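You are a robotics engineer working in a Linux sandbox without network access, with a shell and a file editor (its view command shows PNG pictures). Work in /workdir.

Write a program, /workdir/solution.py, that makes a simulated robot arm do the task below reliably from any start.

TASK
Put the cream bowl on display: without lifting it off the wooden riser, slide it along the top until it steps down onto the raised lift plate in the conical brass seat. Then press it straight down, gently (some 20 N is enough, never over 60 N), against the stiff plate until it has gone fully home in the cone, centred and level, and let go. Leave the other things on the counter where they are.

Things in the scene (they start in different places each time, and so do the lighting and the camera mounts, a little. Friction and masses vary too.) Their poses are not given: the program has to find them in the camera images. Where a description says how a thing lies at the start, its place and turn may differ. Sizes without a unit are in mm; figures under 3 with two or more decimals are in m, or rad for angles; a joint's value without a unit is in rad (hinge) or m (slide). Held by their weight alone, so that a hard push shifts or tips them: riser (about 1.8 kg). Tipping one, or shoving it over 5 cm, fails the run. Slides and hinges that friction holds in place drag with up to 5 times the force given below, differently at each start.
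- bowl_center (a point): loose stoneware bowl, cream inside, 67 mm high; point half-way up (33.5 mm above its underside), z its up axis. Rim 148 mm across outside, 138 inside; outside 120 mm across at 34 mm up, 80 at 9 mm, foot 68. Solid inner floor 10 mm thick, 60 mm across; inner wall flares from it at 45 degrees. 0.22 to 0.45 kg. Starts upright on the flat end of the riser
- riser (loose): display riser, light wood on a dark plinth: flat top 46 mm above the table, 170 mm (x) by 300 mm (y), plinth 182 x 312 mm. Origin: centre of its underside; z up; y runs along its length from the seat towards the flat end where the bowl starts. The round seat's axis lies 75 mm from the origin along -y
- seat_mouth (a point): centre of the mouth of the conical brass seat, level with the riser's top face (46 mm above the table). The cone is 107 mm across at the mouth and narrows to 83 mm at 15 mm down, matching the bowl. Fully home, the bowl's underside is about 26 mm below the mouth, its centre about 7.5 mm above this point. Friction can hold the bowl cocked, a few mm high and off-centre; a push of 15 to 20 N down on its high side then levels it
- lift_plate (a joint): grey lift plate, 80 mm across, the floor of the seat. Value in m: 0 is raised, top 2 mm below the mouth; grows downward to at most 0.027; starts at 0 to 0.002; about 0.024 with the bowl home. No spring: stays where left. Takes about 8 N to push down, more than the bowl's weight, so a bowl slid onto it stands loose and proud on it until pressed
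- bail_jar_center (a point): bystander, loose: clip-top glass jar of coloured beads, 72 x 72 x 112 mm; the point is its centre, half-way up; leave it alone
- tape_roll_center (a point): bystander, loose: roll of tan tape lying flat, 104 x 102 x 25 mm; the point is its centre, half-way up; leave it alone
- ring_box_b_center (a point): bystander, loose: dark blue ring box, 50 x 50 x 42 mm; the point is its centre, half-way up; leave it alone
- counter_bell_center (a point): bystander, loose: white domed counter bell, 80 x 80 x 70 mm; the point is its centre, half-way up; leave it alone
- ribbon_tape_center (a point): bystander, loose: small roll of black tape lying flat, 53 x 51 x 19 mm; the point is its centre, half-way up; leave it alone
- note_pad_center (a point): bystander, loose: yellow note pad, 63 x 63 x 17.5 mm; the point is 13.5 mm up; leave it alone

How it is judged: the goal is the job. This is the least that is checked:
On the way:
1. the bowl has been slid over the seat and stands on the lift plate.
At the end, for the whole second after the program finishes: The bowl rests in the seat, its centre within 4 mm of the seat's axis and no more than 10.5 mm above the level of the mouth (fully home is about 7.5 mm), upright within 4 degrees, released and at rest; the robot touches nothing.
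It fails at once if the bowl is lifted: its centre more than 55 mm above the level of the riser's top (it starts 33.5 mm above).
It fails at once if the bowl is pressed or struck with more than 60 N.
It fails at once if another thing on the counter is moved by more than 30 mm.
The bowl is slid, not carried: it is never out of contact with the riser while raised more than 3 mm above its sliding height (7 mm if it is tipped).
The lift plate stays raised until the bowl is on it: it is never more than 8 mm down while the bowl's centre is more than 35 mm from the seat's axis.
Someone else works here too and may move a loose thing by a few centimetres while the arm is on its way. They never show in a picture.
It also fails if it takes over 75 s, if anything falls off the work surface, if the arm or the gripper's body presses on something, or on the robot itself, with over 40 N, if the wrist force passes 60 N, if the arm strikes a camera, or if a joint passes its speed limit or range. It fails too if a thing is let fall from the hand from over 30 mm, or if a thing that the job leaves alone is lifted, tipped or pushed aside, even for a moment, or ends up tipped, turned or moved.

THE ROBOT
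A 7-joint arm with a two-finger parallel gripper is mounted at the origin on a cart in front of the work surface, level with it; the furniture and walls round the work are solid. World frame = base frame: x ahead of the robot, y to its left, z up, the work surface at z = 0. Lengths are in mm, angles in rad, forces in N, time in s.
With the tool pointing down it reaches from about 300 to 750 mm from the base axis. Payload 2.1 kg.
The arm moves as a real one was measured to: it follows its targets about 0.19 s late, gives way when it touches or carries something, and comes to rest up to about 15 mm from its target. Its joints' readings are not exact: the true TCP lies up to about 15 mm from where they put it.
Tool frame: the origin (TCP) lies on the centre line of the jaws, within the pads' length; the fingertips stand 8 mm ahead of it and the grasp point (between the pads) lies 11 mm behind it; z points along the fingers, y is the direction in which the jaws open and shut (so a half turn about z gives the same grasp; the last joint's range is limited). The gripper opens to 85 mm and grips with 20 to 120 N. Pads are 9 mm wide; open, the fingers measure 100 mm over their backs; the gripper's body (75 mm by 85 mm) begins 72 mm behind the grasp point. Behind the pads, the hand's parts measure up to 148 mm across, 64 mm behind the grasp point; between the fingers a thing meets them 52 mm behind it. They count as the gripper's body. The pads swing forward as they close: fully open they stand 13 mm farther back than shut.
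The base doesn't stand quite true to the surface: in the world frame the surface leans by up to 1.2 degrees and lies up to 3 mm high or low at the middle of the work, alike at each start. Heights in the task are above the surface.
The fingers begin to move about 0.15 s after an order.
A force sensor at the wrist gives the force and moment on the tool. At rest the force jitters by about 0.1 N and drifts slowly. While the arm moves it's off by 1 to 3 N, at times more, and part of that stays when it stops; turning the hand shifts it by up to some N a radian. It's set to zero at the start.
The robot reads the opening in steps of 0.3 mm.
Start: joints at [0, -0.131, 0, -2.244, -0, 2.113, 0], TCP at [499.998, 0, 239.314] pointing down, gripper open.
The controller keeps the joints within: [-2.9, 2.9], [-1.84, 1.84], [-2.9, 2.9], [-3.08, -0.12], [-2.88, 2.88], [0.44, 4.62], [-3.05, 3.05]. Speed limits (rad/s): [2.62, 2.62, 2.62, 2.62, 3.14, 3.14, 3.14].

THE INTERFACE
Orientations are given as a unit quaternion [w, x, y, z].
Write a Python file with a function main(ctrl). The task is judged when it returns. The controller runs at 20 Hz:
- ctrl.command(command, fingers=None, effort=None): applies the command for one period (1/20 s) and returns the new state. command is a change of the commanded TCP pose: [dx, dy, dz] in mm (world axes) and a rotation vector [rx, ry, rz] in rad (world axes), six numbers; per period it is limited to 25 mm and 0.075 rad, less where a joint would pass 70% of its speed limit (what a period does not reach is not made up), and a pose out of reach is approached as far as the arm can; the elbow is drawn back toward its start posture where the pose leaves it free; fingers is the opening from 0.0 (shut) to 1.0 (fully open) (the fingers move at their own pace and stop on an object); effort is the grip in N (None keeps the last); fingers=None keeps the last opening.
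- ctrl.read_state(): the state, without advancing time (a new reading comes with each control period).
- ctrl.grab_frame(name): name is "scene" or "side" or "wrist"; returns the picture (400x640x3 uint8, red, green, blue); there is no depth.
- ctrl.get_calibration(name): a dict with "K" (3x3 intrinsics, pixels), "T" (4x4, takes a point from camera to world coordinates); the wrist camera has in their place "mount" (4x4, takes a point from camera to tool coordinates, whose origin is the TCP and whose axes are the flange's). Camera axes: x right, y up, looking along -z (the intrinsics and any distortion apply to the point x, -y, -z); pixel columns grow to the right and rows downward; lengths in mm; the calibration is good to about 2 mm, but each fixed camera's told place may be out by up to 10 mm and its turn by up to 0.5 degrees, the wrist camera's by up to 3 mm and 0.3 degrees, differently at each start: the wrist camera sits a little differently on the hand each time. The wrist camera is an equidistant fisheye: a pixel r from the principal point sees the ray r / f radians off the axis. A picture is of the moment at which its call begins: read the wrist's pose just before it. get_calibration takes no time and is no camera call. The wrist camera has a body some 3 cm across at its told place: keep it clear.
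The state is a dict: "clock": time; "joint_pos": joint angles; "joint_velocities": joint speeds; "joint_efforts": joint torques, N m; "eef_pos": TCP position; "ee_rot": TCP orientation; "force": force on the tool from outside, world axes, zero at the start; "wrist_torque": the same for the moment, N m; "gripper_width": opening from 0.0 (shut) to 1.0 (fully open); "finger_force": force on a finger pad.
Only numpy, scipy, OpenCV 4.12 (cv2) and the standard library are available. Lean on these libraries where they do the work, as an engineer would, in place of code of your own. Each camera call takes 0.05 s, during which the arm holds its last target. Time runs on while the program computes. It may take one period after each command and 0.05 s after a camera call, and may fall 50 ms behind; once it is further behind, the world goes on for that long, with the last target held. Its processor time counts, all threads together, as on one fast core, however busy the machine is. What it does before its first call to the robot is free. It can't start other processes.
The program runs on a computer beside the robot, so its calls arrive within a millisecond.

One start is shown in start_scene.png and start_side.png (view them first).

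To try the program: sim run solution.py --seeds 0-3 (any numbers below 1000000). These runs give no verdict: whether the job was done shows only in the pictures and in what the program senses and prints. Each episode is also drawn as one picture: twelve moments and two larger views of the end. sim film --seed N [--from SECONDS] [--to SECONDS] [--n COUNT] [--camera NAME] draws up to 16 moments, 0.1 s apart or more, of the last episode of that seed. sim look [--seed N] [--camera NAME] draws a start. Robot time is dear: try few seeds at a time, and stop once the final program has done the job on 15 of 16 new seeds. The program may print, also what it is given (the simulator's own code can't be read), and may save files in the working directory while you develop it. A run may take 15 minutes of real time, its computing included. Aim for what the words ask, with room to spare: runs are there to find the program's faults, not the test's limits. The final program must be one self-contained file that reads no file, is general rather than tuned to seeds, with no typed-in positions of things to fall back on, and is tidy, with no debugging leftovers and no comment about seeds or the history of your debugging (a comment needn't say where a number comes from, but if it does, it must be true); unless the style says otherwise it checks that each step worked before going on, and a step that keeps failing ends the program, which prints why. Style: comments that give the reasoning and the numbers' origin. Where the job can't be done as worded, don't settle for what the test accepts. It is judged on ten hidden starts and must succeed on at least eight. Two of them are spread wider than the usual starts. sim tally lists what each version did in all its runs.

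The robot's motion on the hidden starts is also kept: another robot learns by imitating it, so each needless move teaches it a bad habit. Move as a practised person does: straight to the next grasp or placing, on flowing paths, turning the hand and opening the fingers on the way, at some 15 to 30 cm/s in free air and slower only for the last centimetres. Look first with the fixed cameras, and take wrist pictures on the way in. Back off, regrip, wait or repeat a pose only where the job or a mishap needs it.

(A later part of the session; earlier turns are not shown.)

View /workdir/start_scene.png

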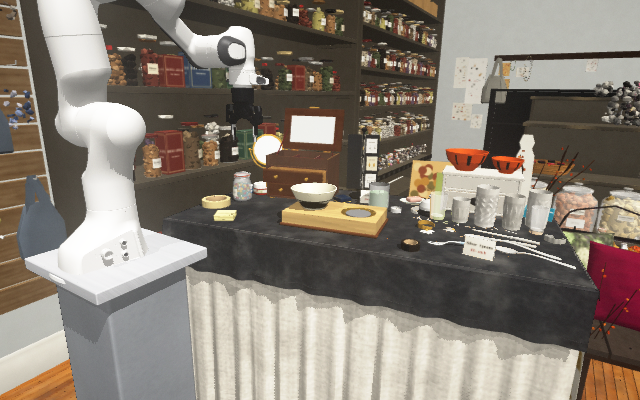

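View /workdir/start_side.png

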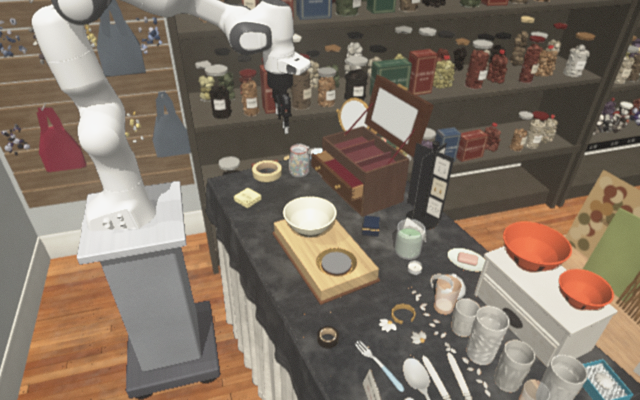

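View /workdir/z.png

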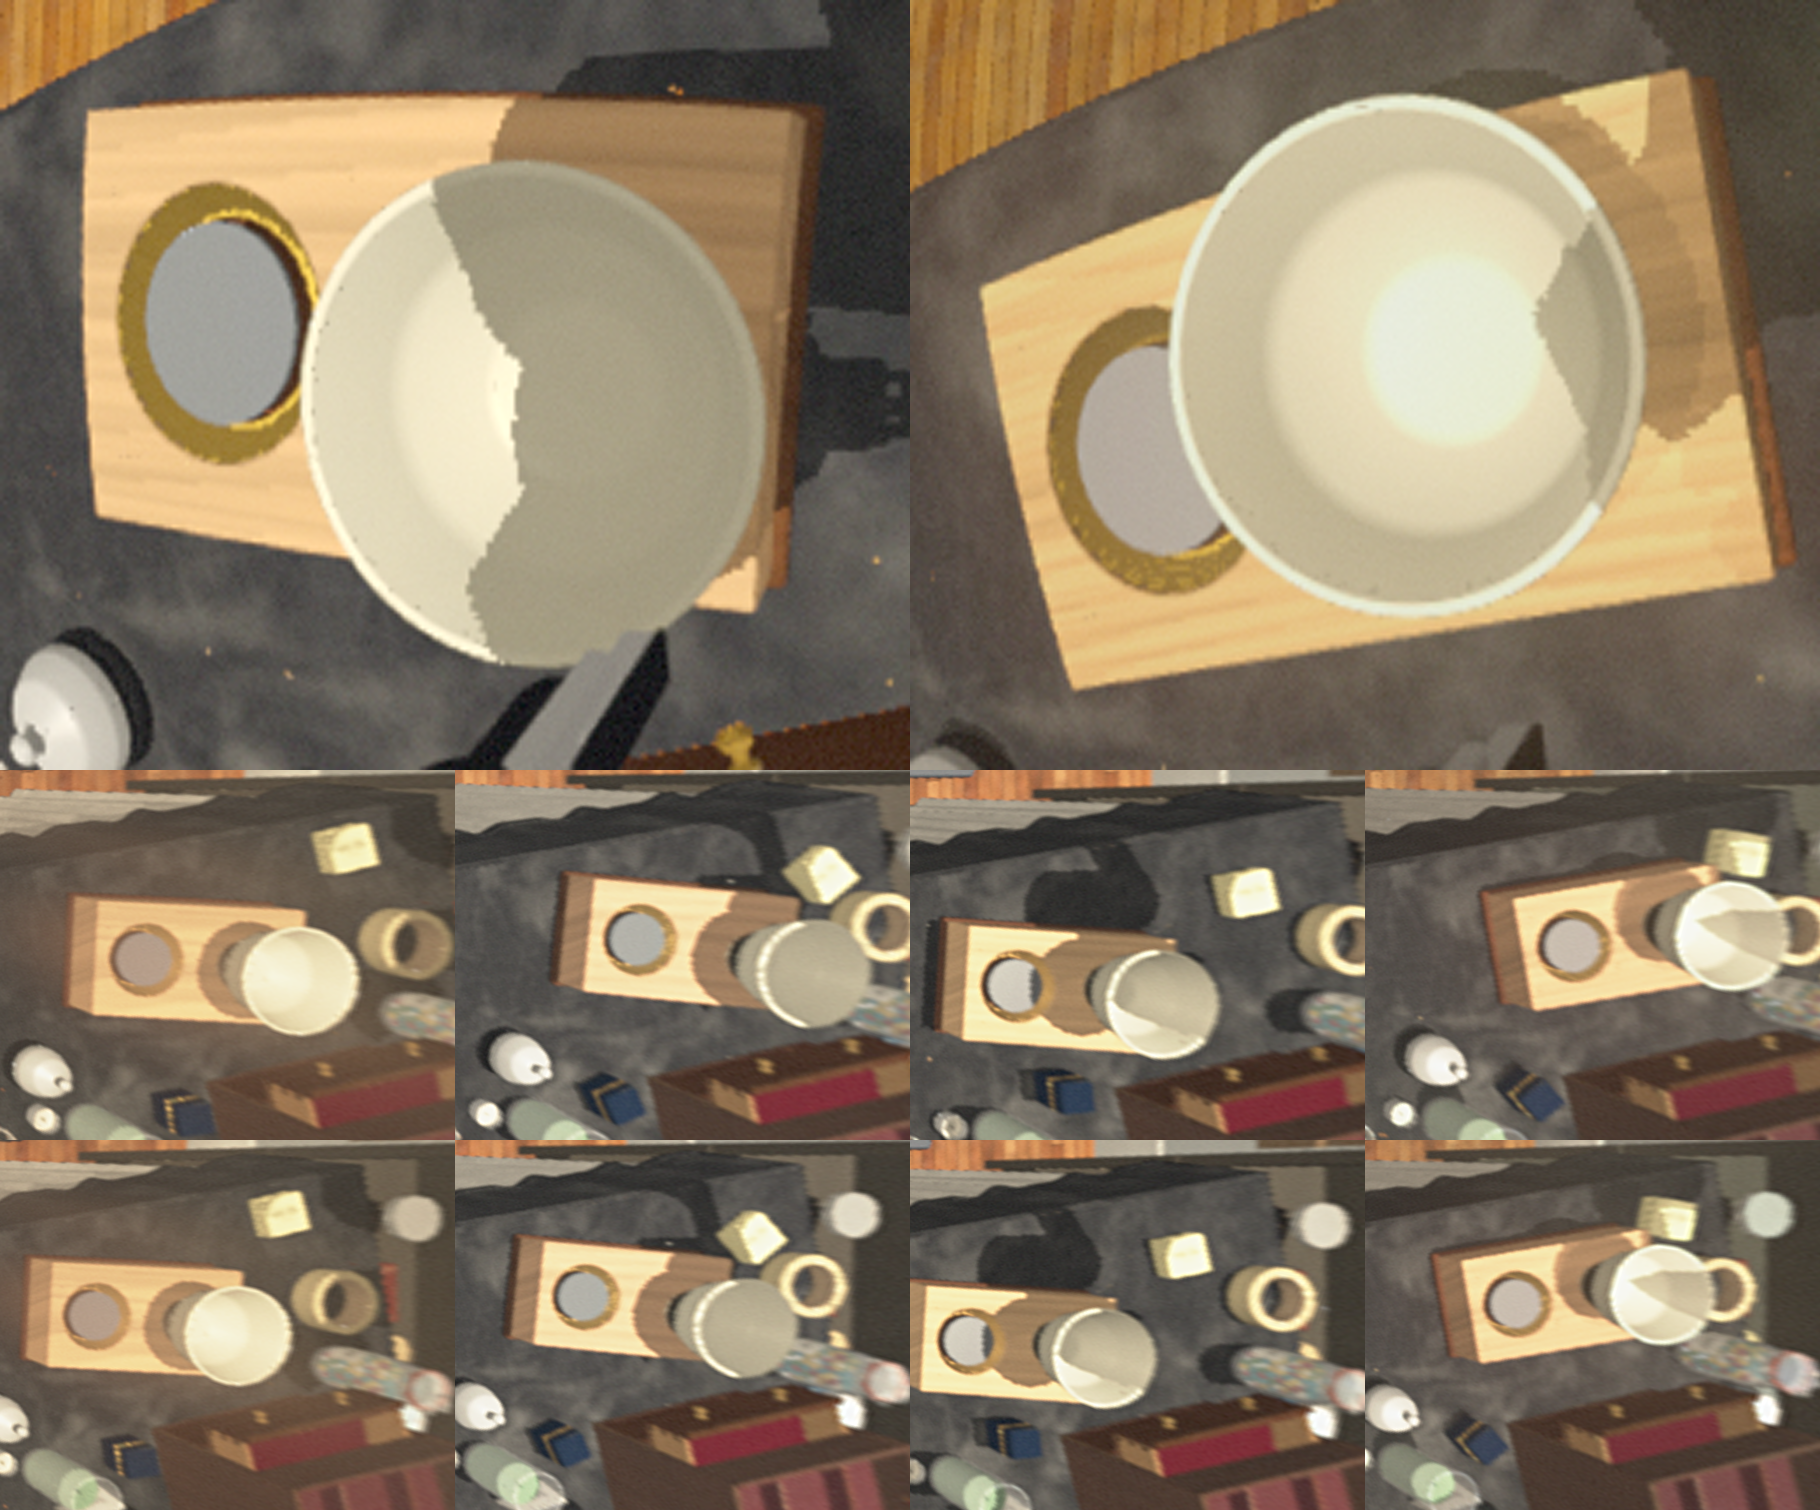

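```bash
cd /workdir; cat > part_vision.py <<'E'
import cv2
import numpy as np
from scipy.spatial.transform import Rotation

cv2.setNumThreads(1)

# Sizes from the task description, mm. The seat frame has its origin at the
# centre of the mouth and the riser's axes, so the bowl starts at +y.
RISER_TOP = 46.0
RISER_CORNERS = np.array([[-85.0, -75.0], [85.0, -75.0], [85.0, 225.0], [-85.0, 225.0]])
MOUTH_R, PLATE_R = 53.5, 40.0
RIM_R, RIM_Z = 74.0, 67.0
BOWL_PROFILE = ((9.0, 40.0), (34.0, 60.0), (RIM_Z, RIM_R))   # (height, outer radius)
FLOOR_Z = 10.0          # inner floor above the bowl's underside
PLATE_Z = -3.0          # raised plate: 2 mm below the mouth and 0 to 2 mm down
HOME_Z = -26.0          # underside of the bowl when fully home
TIP = 8.0               # fingertips ahead of the TCP


class Failure(Exception):
    """A step that did not work; the message says why."""


def norm(v):
    return float(np.linalg.norm(v))


def rotation(rotvec):
    return cv2.Rodrigues(np.asarray(rotvec, float))[0]


def tool_pose(state):
    T = np.eye(4)
    T[:3, :3] = Rotation.from_quat(np.roll(state["ee_rot"], -1)).as_matrix()
    T[:3, 3] = state["eef_pos"]
    return T


# ------------------------------------------------------------------ pictures

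class View:
    """One picture together with the pose of the camera that took it."""

    def __init__(self, image, calibration, state):
        self.image = image
        self.K = np.asarray(calibration["K"])
        self.on_wrist = "mount" in calibration
        self.tool = tool_pose(state)
        self.opening = 85.0 * state["gripper_width"]
        T = self.tool @ calibration["mount"] if self.on_wrist else np.asarray(calibration["T"])
        self.axes, self.eye = T[:3, :3] * [1, -1, -1], T[:3, 3]

    def project(self, points):
        c = (points - self.eye) @ self.axes
        if self.on_wrist:
            r = np.hypot(c[..., 0], c[..., 1]) + 1e-9
            scale = np.arctan2(r, c[..., 2]) / r
        else:
            scale = 1 / c[..., 2]
        return c[..., :2] * scale[..., None] * np.diag(self.K)[:2] + self.K[:2, 2]

    def colours(self, pixels):
        return cv2.remap(self.image, pixels.astype(np.float32), None,
                         cv2.INTER_LINEAR).astype(np.float32)

    def sees(self, points):
        """Which points are inside the picture and not behind the hand."""
        pixels = self.project(points)
        seen = np.all((pixels > 6) & (pixels < np.array(self.image.shape[1::-1]) - 7), axis=1)
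        if self.on_wrist:
            eye = (self.eye - self.tool[:3, 3]) @ self.tool[:3, :3]
            ray = (points - self.eye) @ self.tool[:3, :3]
            # Where each ray passes the near face of the fingers; the hand widens upward.
            s = (-12.0 - eye[0]) / np.maximum(ray[:, 0], 1e-6)
            y, z = eye[1] + s * ray[:, 1], eye[2] + s * ray[:, 2]
            half = np.interp(z, [-60, -25, TIP], [80, self.opening / 2 + 25, self.opening / 2 + 15])
            seen &= ~((s < 1) & (z < TIP + 12) & (np.abs(y) < half))
        return seen


# How well a pair of colours, inside and outside an outline, suits that outline
# (0 to 1). Only ratios are compared, so shadows and exposure matter little.

def warmth(c):
    return (c[..., 0] - c[..., 2]) / (c[..., 0] + 10)


def drop(a, b, channel):
    return np.log((a[..., channel] + 20) / (b[..., channel] + 20))


def rim_contrast(inside, outside):
    """Cream against the warmer wood or the darker cloth."""
    step = np.maximum((warmth(outside) - warmth(inside)) / 0.15, drop(inside, outside, 1) / 0.6)
    return np.clip(step, 0, 1) * (inside[..., 1] > 90) * (warmth(inside) < 0.36)


def wood_contrast(inside, outside):
    """Wood against the cloth or the plinth."""
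    return np.clip(drop(inside, outside, 1) / 0.6, 0, 1) * (warmth(inside) > 0.22)


def mouth_contrast(inside, outside):
    """Brass, which has hardly any blue, against wood."""
    return np.clip(drop(outside, inside, 2) / 0.4, 0, 1) * (warmth(outside) > 0.22) * (warmth(inside) > 0.3)


def plate_contrast(inside, outside):
    """The grey plate against brass."""
    return np.clip((warmth(outside) - warmth(inside)) / 0.25, 0, 1) * (inside[..., 2] > 70)


class Outline:
    """Points along an edge in its owner's frame, with their outward normals."""

    def __init__(self, points, normals, height, contrast):
        self.points = np.c_[points, np.full(len(points), height)]
        self.normals = np.c_[normals, np.zeros(len(points))]
        self.contrast = contrast


def circle(radius, height, count, contrast):
    a = np.linspace(0, 2 * np.pi, count, endpoint=False)
    normals = np.c_[np.cos(a), np.sin(a)]
    return Outline(radius * normals, normals, height, contrast)


def riser_border():
    points, normals = [], []
    for a, b in zip(RISER_CORNERS, np.roll(RISER_CORNERS, -1, axis=0)):
        length = norm(b - a)
        along = (b - a) / length
        for s in np.arange(5.0, length, 8.0):
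            points.append(a + s * along)
            normals.append([along[1], -along[0]])
    return Outline(points, normals, 0.0, wood_contrast)


RIM = circle(RIM_R, RIM_Z, 90, rim_contrast)
MOUTH = circle(MOUTH_R, 0.0, 48, mouth_contrast)
PLATE = circle(PLATE_R, PLATE_Z, 32, plate_contrast)
BORDER = riser_border()


class TopView:
    """A picture redrawn as a map of one level plane, to slide outlines over."""
    CELL = 4.0      # mm
    STRADDLE = 4.5  # colours are compared this far to either side of an edge, mm

    def __init__(self, view, centre, z, reach, margin):
        self.centre = np.asarray(centre[:2], float)
        self.reach, self.margin = int(reach / self.CELL), int(margin / self.CELL) + 3
        ticks = self.CELL * np.arange(-self.reach - self.margin, self.reach + self.margin + 1)
        x, y = np.meshgrid(ticks + centre[0], ticks + centre[1], indexing="ij")
        colours = view.colours(view.project(np.dstack([x, y, np.full_like(x, z)])))
        size = 2 * self.reach + 1
        self.windows = np.lib.stride_tricks.sliding_window_view(
            colours, (size, size), axis=(0, 1)).transpose(0, 1, 3, 4, 2)
        inner = slice(self.margin, -self.margin)
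        self.places = np.dstack([x, y])[inner, inner]

    def score(self, outline, yaw=0.0, every=2):
        """Mean contrast along the outline, for its origin at each of self.places."""
        R = rotation([0, 0, yaw])[:2]
        points, normals = outline.points[::every] @ R.T, outline.normals[::every] @ R.T
        sides = []
        for sign in (-1, 1):
            cells = np.rint((points + sign * self.STRADDLE * normals) / self.CELL).astype(int)
            sides.append(self.windows[tuple((cells + self.margin).T)])
        return outline.contrast(*sides).mean(axis=0)

    def best(self, score):
        index = np.unravel_index(np.argmax(score), score.shape)
        return self.places[index], float(score[index])


class Scene:
    """Poses of riser and bowl, kept up to date by a Kalman filter on their edges.

    x[0:3] seat mouth in the world, x[3:5] lean of the riser, x[5] its yaw,
    x[6:9] underside of the bowl in the seat frame, x[9:11] tilt of the bowl.
    The bowl is held relative to the seat because both are seen in the same
    picture: errors of the arm's readings and the camera's mount then cancel.
    """
    # Riser: readings up to 15 mm and the surface up to 1.2 degrees out.
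    # Bowl: anywhere nearby, but flat on the riser.
    FIRST_SPREAD = np.array([10, 10, 10, .02, .02, .06, 10, 10, .2, .002, .002])

    def __init__(self, seat, yaw, bowl):
        self.x = np.zeros(11)
        self.x[2] = RISER_TOP
        self.place(seat, yaw, bowl)

    def place(self, seat, yaw, bowl):
        self.x[:2], self.x[5] = seat, yaw
        R, origin = self.riser_pose()
        self.x[6:8] = ((np.append(bowl, origin[2] + RIM_Z) - origin) @ R)[:2]
        self.P = np.diag(self.FIRST_SPREAD ** 2)

    def riser_pose(self, x=None):
        x = self.x if x is None else x
        return rotation([x[3], x[4], 0]) @ rotation([0, 0, x[5]]), x[:3]

    def bowl_pose(self, x=None):
        x = self.x if x is None else x
        R, origin = self.riser_pose(x)
        return R @ rotation([x[9], x[10], 0]), origin + R @ x[6:9]

    def world_points(self, outline, x=None, outward=0.0):
        R, origin = self.bowl_pose(x) if outline is RIM else self.riser_pose(x)
        return (outline.points + outward * outline.normals) @ R.T + origin

    def visible(self, view, outline):
        """Which of the outline's points should show as a clean edge."""
        points = self.world_points(outline)
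        seen = view.sees(points)
        R, origin = self.bowl_pose()
        eye = (view.eye - origin) @ R
        if outline is RIM:
            # Where the outer wall (23 degrees off upright) shows, cream meets cream.
            ray = eye - outline.points
            return seen & (np.sum(ray * outline.normals, axis=1) < 0.4 * ray[:, 2])
        local = (points - origin) @ R
        for height, radius in BOWL_PROFILE:
            s = (height - local[:, 2:]) / (eye[2] - local[:, 2:])
            crossing = local + s * (eye - local)
            seen &= (np.hypot(crossing[:, 0], crossing[:, 1]) > radius + 3) | (s[:, 0] < 0)
        if outline is BORDER:
            # Likewise wood meets wood where a side of the riser faces the camera.
            R, origin = self.riser_pose()
            ray = (view.eye - origin) @ R - outline.points
            seen &= np.sum(ray * outline.normals, axis=1) < 0.01 * ray[:, 2]
        return seen

    def find_edges(self, view, outline, search):
        """Look along the normals, `search` pixels each way, for the outline's edge."""
        pixels = view.project(self.world_points(outline))
        tangents = np.cross([0, 0, 1.0], outline.normals)
        R = (self.bowl_pose() if outline is RIM else self.riser_pose())[0]
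        along = view.project(self.world_points(outline) + 0.1 * tangents @ R.T) - pixels
        normals = np.c_[-along[:, 1], along[:, 0]] / np.linalg.norm(along, axis=1)[:, None]
        offsets = np.arange(-search - 3, search + 3.1, 0.5)
        profile = view.colours(pixels[:, None] + offsets[:, None] * normals[:, None])
        slope = np.linalg.norm(profile[:, 2:] - profile[:, :-2], axis=2)
        contrast = outline.contrast(profile[:, 2:-10], profile[:, 10:-2])
        peak = np.argmax((contrast > 0.5) * contrast * slope[:, 5:-5], axis=1)
        rows = np.arange(len(pixels))
        near = peak[:, None] + 5 + np.arange(-3, 4)
        weight = slope[rows[:, None], near] ** 2 + 1e-6
        offset = np.sum(weight * offsets[near + 1], axis=1) / weight.sum(axis=1)
        seen = self.visible(view, outline)
        found = seen & (contrast[rows, peak] > 0.5)
        return found, (pixels + offset[:, None] * normals)[found], normals[found], seen.sum()

    def fit(self, view, drift, searches=(7, 3)):
        """Update from one picture; `drift` is how far x may have changed since the last.

        Returns whether both bowl and riser were found; if not, nothing changes.
        """
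        outlines = (RIM, MOUTH, BORDER)
        prior = self.x.copy()
        prior_weight = np.linalg.inv(self.P + np.diag(np.square(drift)))
        nudges = np.diag(self.FIRST_SPREAD * 1e-3)
        for search in searches:
            found, edges, normals, expected = zip(*(self.find_edges(view, o, search) for o in outlines))
            edges, normals = np.vstack(edges), np.vstack(normals)

            def misfit(x):
                points = np.vstack([self.world_points(o, x)[f] for o, f in zip(outlines, found)])
                return np.sum((view.project(points) - edges) * normals, axis=1)

            start = misfit(self.x)
            J = np.array([(misfit(self.x + d) - start) / d.sum() for d in nudges]).T
            error = start
            for scale in np.geomspace(search, 0.5, 6):
                # Cauchy weights, narrowed step by step, shed shadow edges. An edge
                # point counts as good to 1 pixel, as neighbours err together.
                weighted = J.T / (1 + (error / scale) ** 2) ** 2
                information = prior_weight + weighted @ J
                step = np.linalg.solve(information, prior_weight @ (prior - self.x) - weighted @ start)
                error = start + J @ step
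            self.x = self.x + step
        good = np.abs(error) < 1.0
        on_rim, on_riser = good[:found[0].sum()].sum(), good[found[0].sum():].sum()
        self.support = (on_rim, expected[0], on_riser, sum(expected[1:]))
        if on_rim < max(15, 0.5 * expected[0]) or on_riser < max(15, 0.5 * sum(expected[1:])):
            self.x = prior
            return False
        self.P = np.linalg.inv(information)
        return True

    def search(self, view, reach=64.0):
        """Find riser and bowl anew within `reach` of where they were believed to be."""
        top = TopView(view, self.x[:2], self.x[2], reach, 245)
        seat_score = top.score(MOUTH) + top.score(PLATE)
        options = [(*top.best(seat_score + 3 * top.score(BORDER, yaw, 3)), yaw)
                   for yaw in self.x[5] + np.radians(np.arange(-16, 17, 4))]
        seat, _, yaw = max(options, key=lambda option: option[1])
        top = TopView(view, self.bowl_pose()[1], self.x[2] + RIM_Z, reach, RIM_R)
        self.place(seat, yaw, top.best(top.score(RIM))[0])


def survey(view):
    """Find seat and bowl anywhere in the arm's reach, from a fixed camera."""
    options = []
    for y in (-400, 0, 400):
        top = TopView(view, (520, y), RISER_TOP, 230, MOUTH_R)
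        options.append(top.best(top.score(MOUTH, every=3) * top.score(PLATE)))
    seat, seat_score = max(options, key=lambda option: option[1])
    top = TopView(view, seat, RISER_TOP + RIM_Z, 230, RIM_R)
    on_flat_end = np.linalg.norm(top.places - seat, axis=2) > MOUTH_R
    bowl, bowl_score = top.best(top.score(RIM, every=3) * on_flat_end)
    print(seat_score, bowl_score)
    away = bowl - seat
    return Scene(seat, np.arctan2(-away[0], away[1]), bowl)
E
cat > t1.py <<'E'
from part_vision import *
import pickle,glob,time
np.set_printoptions(precision=2,suppress=True,linewidth=200)
def draw(v,sc):
    im=cv2.resize(v.image[...,::-1],None,fx=2,fy=2,interpolation=cv2.INTER_CUBIC)
    for o in (RIM,MOUTH,BORDER):
        vis=sc.visible(v,o)
        for p,k in zip(v.project(sc.world_points(o)),vis):
            cv2.circle(im,tuple(np.int32((p*2+.5)*16)),24,(255,0,0) if k else (0,0,255),-1,cv2.LINE_AA,4)
    return im
if __name__=='__main__':
  ims=[]
  for f in sorted(glob.glob('d/p*.pkl')):
    d=pickle.load(open(f,'rb'))
    t=time.time();sc=survey(View(d['side'],d['side_c'],d['s']));t1=time.time()
    x0=sc.x.copy()
    v=View(d['wrist'],d['wrist_c'],d['s'])
    sc.search(v);t2=time.time();x1=sc.x.copy()
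    ok=sc.fit(v,np.zeros(11),(7,3));t3=time.time()
    print(x0[[0,1,5,6,7]],x1[[0,1,5,6,7]],sc.x[:3],np.degrees(sc.x[3:6]),sc.x[6:8],ok,np.array(sc.support),np.diff([t,t1,t2,t3])*1e3)
    ims.append(draw(v,sc)[100:620,:640])
  cv2.imwrite('z.png',np.vstack([np.hstack(ims[i:i+3]) for i in range(0,12,3)]))
E
OMP_NUM_THREADS=1 python3 t1.py
```

View /workdir/z.png

```text
0.8385927081108093 0.9605019688606262
[ 560.   -400.      0.25    0.    128.06] [ 564.   -404.      0.25   -2.87  132.94] [ 559.38 -398.82   50.46] [ 0.2  -0.51 12.89] [ -3.06 129.32] True [57 65 78 78] [29.63  4.85  9.18]
0.5258827209472656 0.7895630598068237
[ 484.   -332.     -0.06   -0.    136.24] [ 484.   -360.     -0.06    3.99  136.47] [ 485.62 -360.24   48.31] [-0.79 -0.47 -3.25] [  3.14 136.12] True [72 73 94 98] [17.17  4.86  6.03]
0.6439300179481506 0.8145243525505066
[ 480.   -388.     -0.02    0.    168.05] [ 476.   -400.     -0.09  -11.35  163.66] [ 474.75 -398.94   47.59] [-0.62 -0.64 -5.78] [-10.78 159.29] True [ 69  70  98 105] [16.82  4.56  6.29]
0.7353531122207642 0.6584096550941467
[ 452.   -276.     -0.17   -0.    162.43] [ 460.   -288.     -0.1    10.92  166.01] [ 459.87 -279.27   53.96] [-0.65 -0.34 -5.93] [ 11.82 161.  ] True [ 58  66 111 115] [15.9   4.72  6.14]
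0.7695095539093018 0.9566864371299744
[ 532.   -444.      0.17    0.    117.71] [ 532.   -456.      0.1   -10.98  129.77] [ 529.26 -444.74   52.99] [ 0.46 -0.29  5.39] [-11.71 125.89] True [49 61 79 82] [15.14  4.76  6.03]
0.6580978035926819 0.775658369064331
[ 524.   -396.     -0.03    0.    136.06] [ 512.   -412.     -0.1    -5.11  132.14] [ 515.86 -406.6    49.01] [-0.5   0.35 -5.23] [ -8.44 127.69] True [62 65 51 54] [15.88  4.72  6.06]
0.7326297163963318 0.8892942070960999
[ 500.   -376.      0.08    0.    148.49] [ 500.   -388.      0.01  -10.45  140.12] [ 496.54 -385.94   48.85] [-0.32 -0.59 -0.68] [-10.  142.3] True [60 69 94 96] [15.92  4.89  6.21]
0.8304471969604492 0.9606425166130066
[ 476.   -420.     -0.08   -0.    148.49] [ 480.   -420.     -0.08    0.32  144.5 ] [ 478.93 -419.65   48.  ] [ 0.24 -0.92 -4.62] [  1.79 146.52] True [ 63  66 103 103] [16.84  4.4   6.01]
0.8062456846237183 0.9114477634429932
[ 480.   -372.      0.09    0.    132.54] [ 472.   -392.      0.02  -13.24  132.3 ] [ 471.44 -384.73   53.8 ] [ 0.3  -0.77  1.25] [-10.64 132.31] True [48 68 96 96] [16.54  4.69  6.01]
0.8470488786697388 0.9142233729362488
[ 500.   -412.      0.02    0.    164.05] [ 504.   -428.     -0.05   -7.45  163.83] [ 505.23 -421.25   51.74] [ 0.1  -0.25 -1.68] [ -7.62 162.19] True [ 60  66 107 107] [17.07  4.53  6.05]
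0.7061365842819214 0.8793213963508606
[ 492.   -256.      0.18    0.    109.84] [ 496.   -248.      0.18   -4.66  106.63] [ 489.73 -247.61   50.38] [-0.64 -0.46  9.56] [  0.6  106.08] True [61 77 84 86] [17.27  4.68  5.94]
0.6827476620674133 0.8264481425285339
[ 464.   -240.      0.23   -0.    139.71] [ 472.   -252.      0.16  -10.39  135.43] [ 470.95 -250.58   51.41] [-0.06  0.41  9.11] [ -9.86 136.18] True [ 66  90 101 111] [16.48  4.82  5.98]
```

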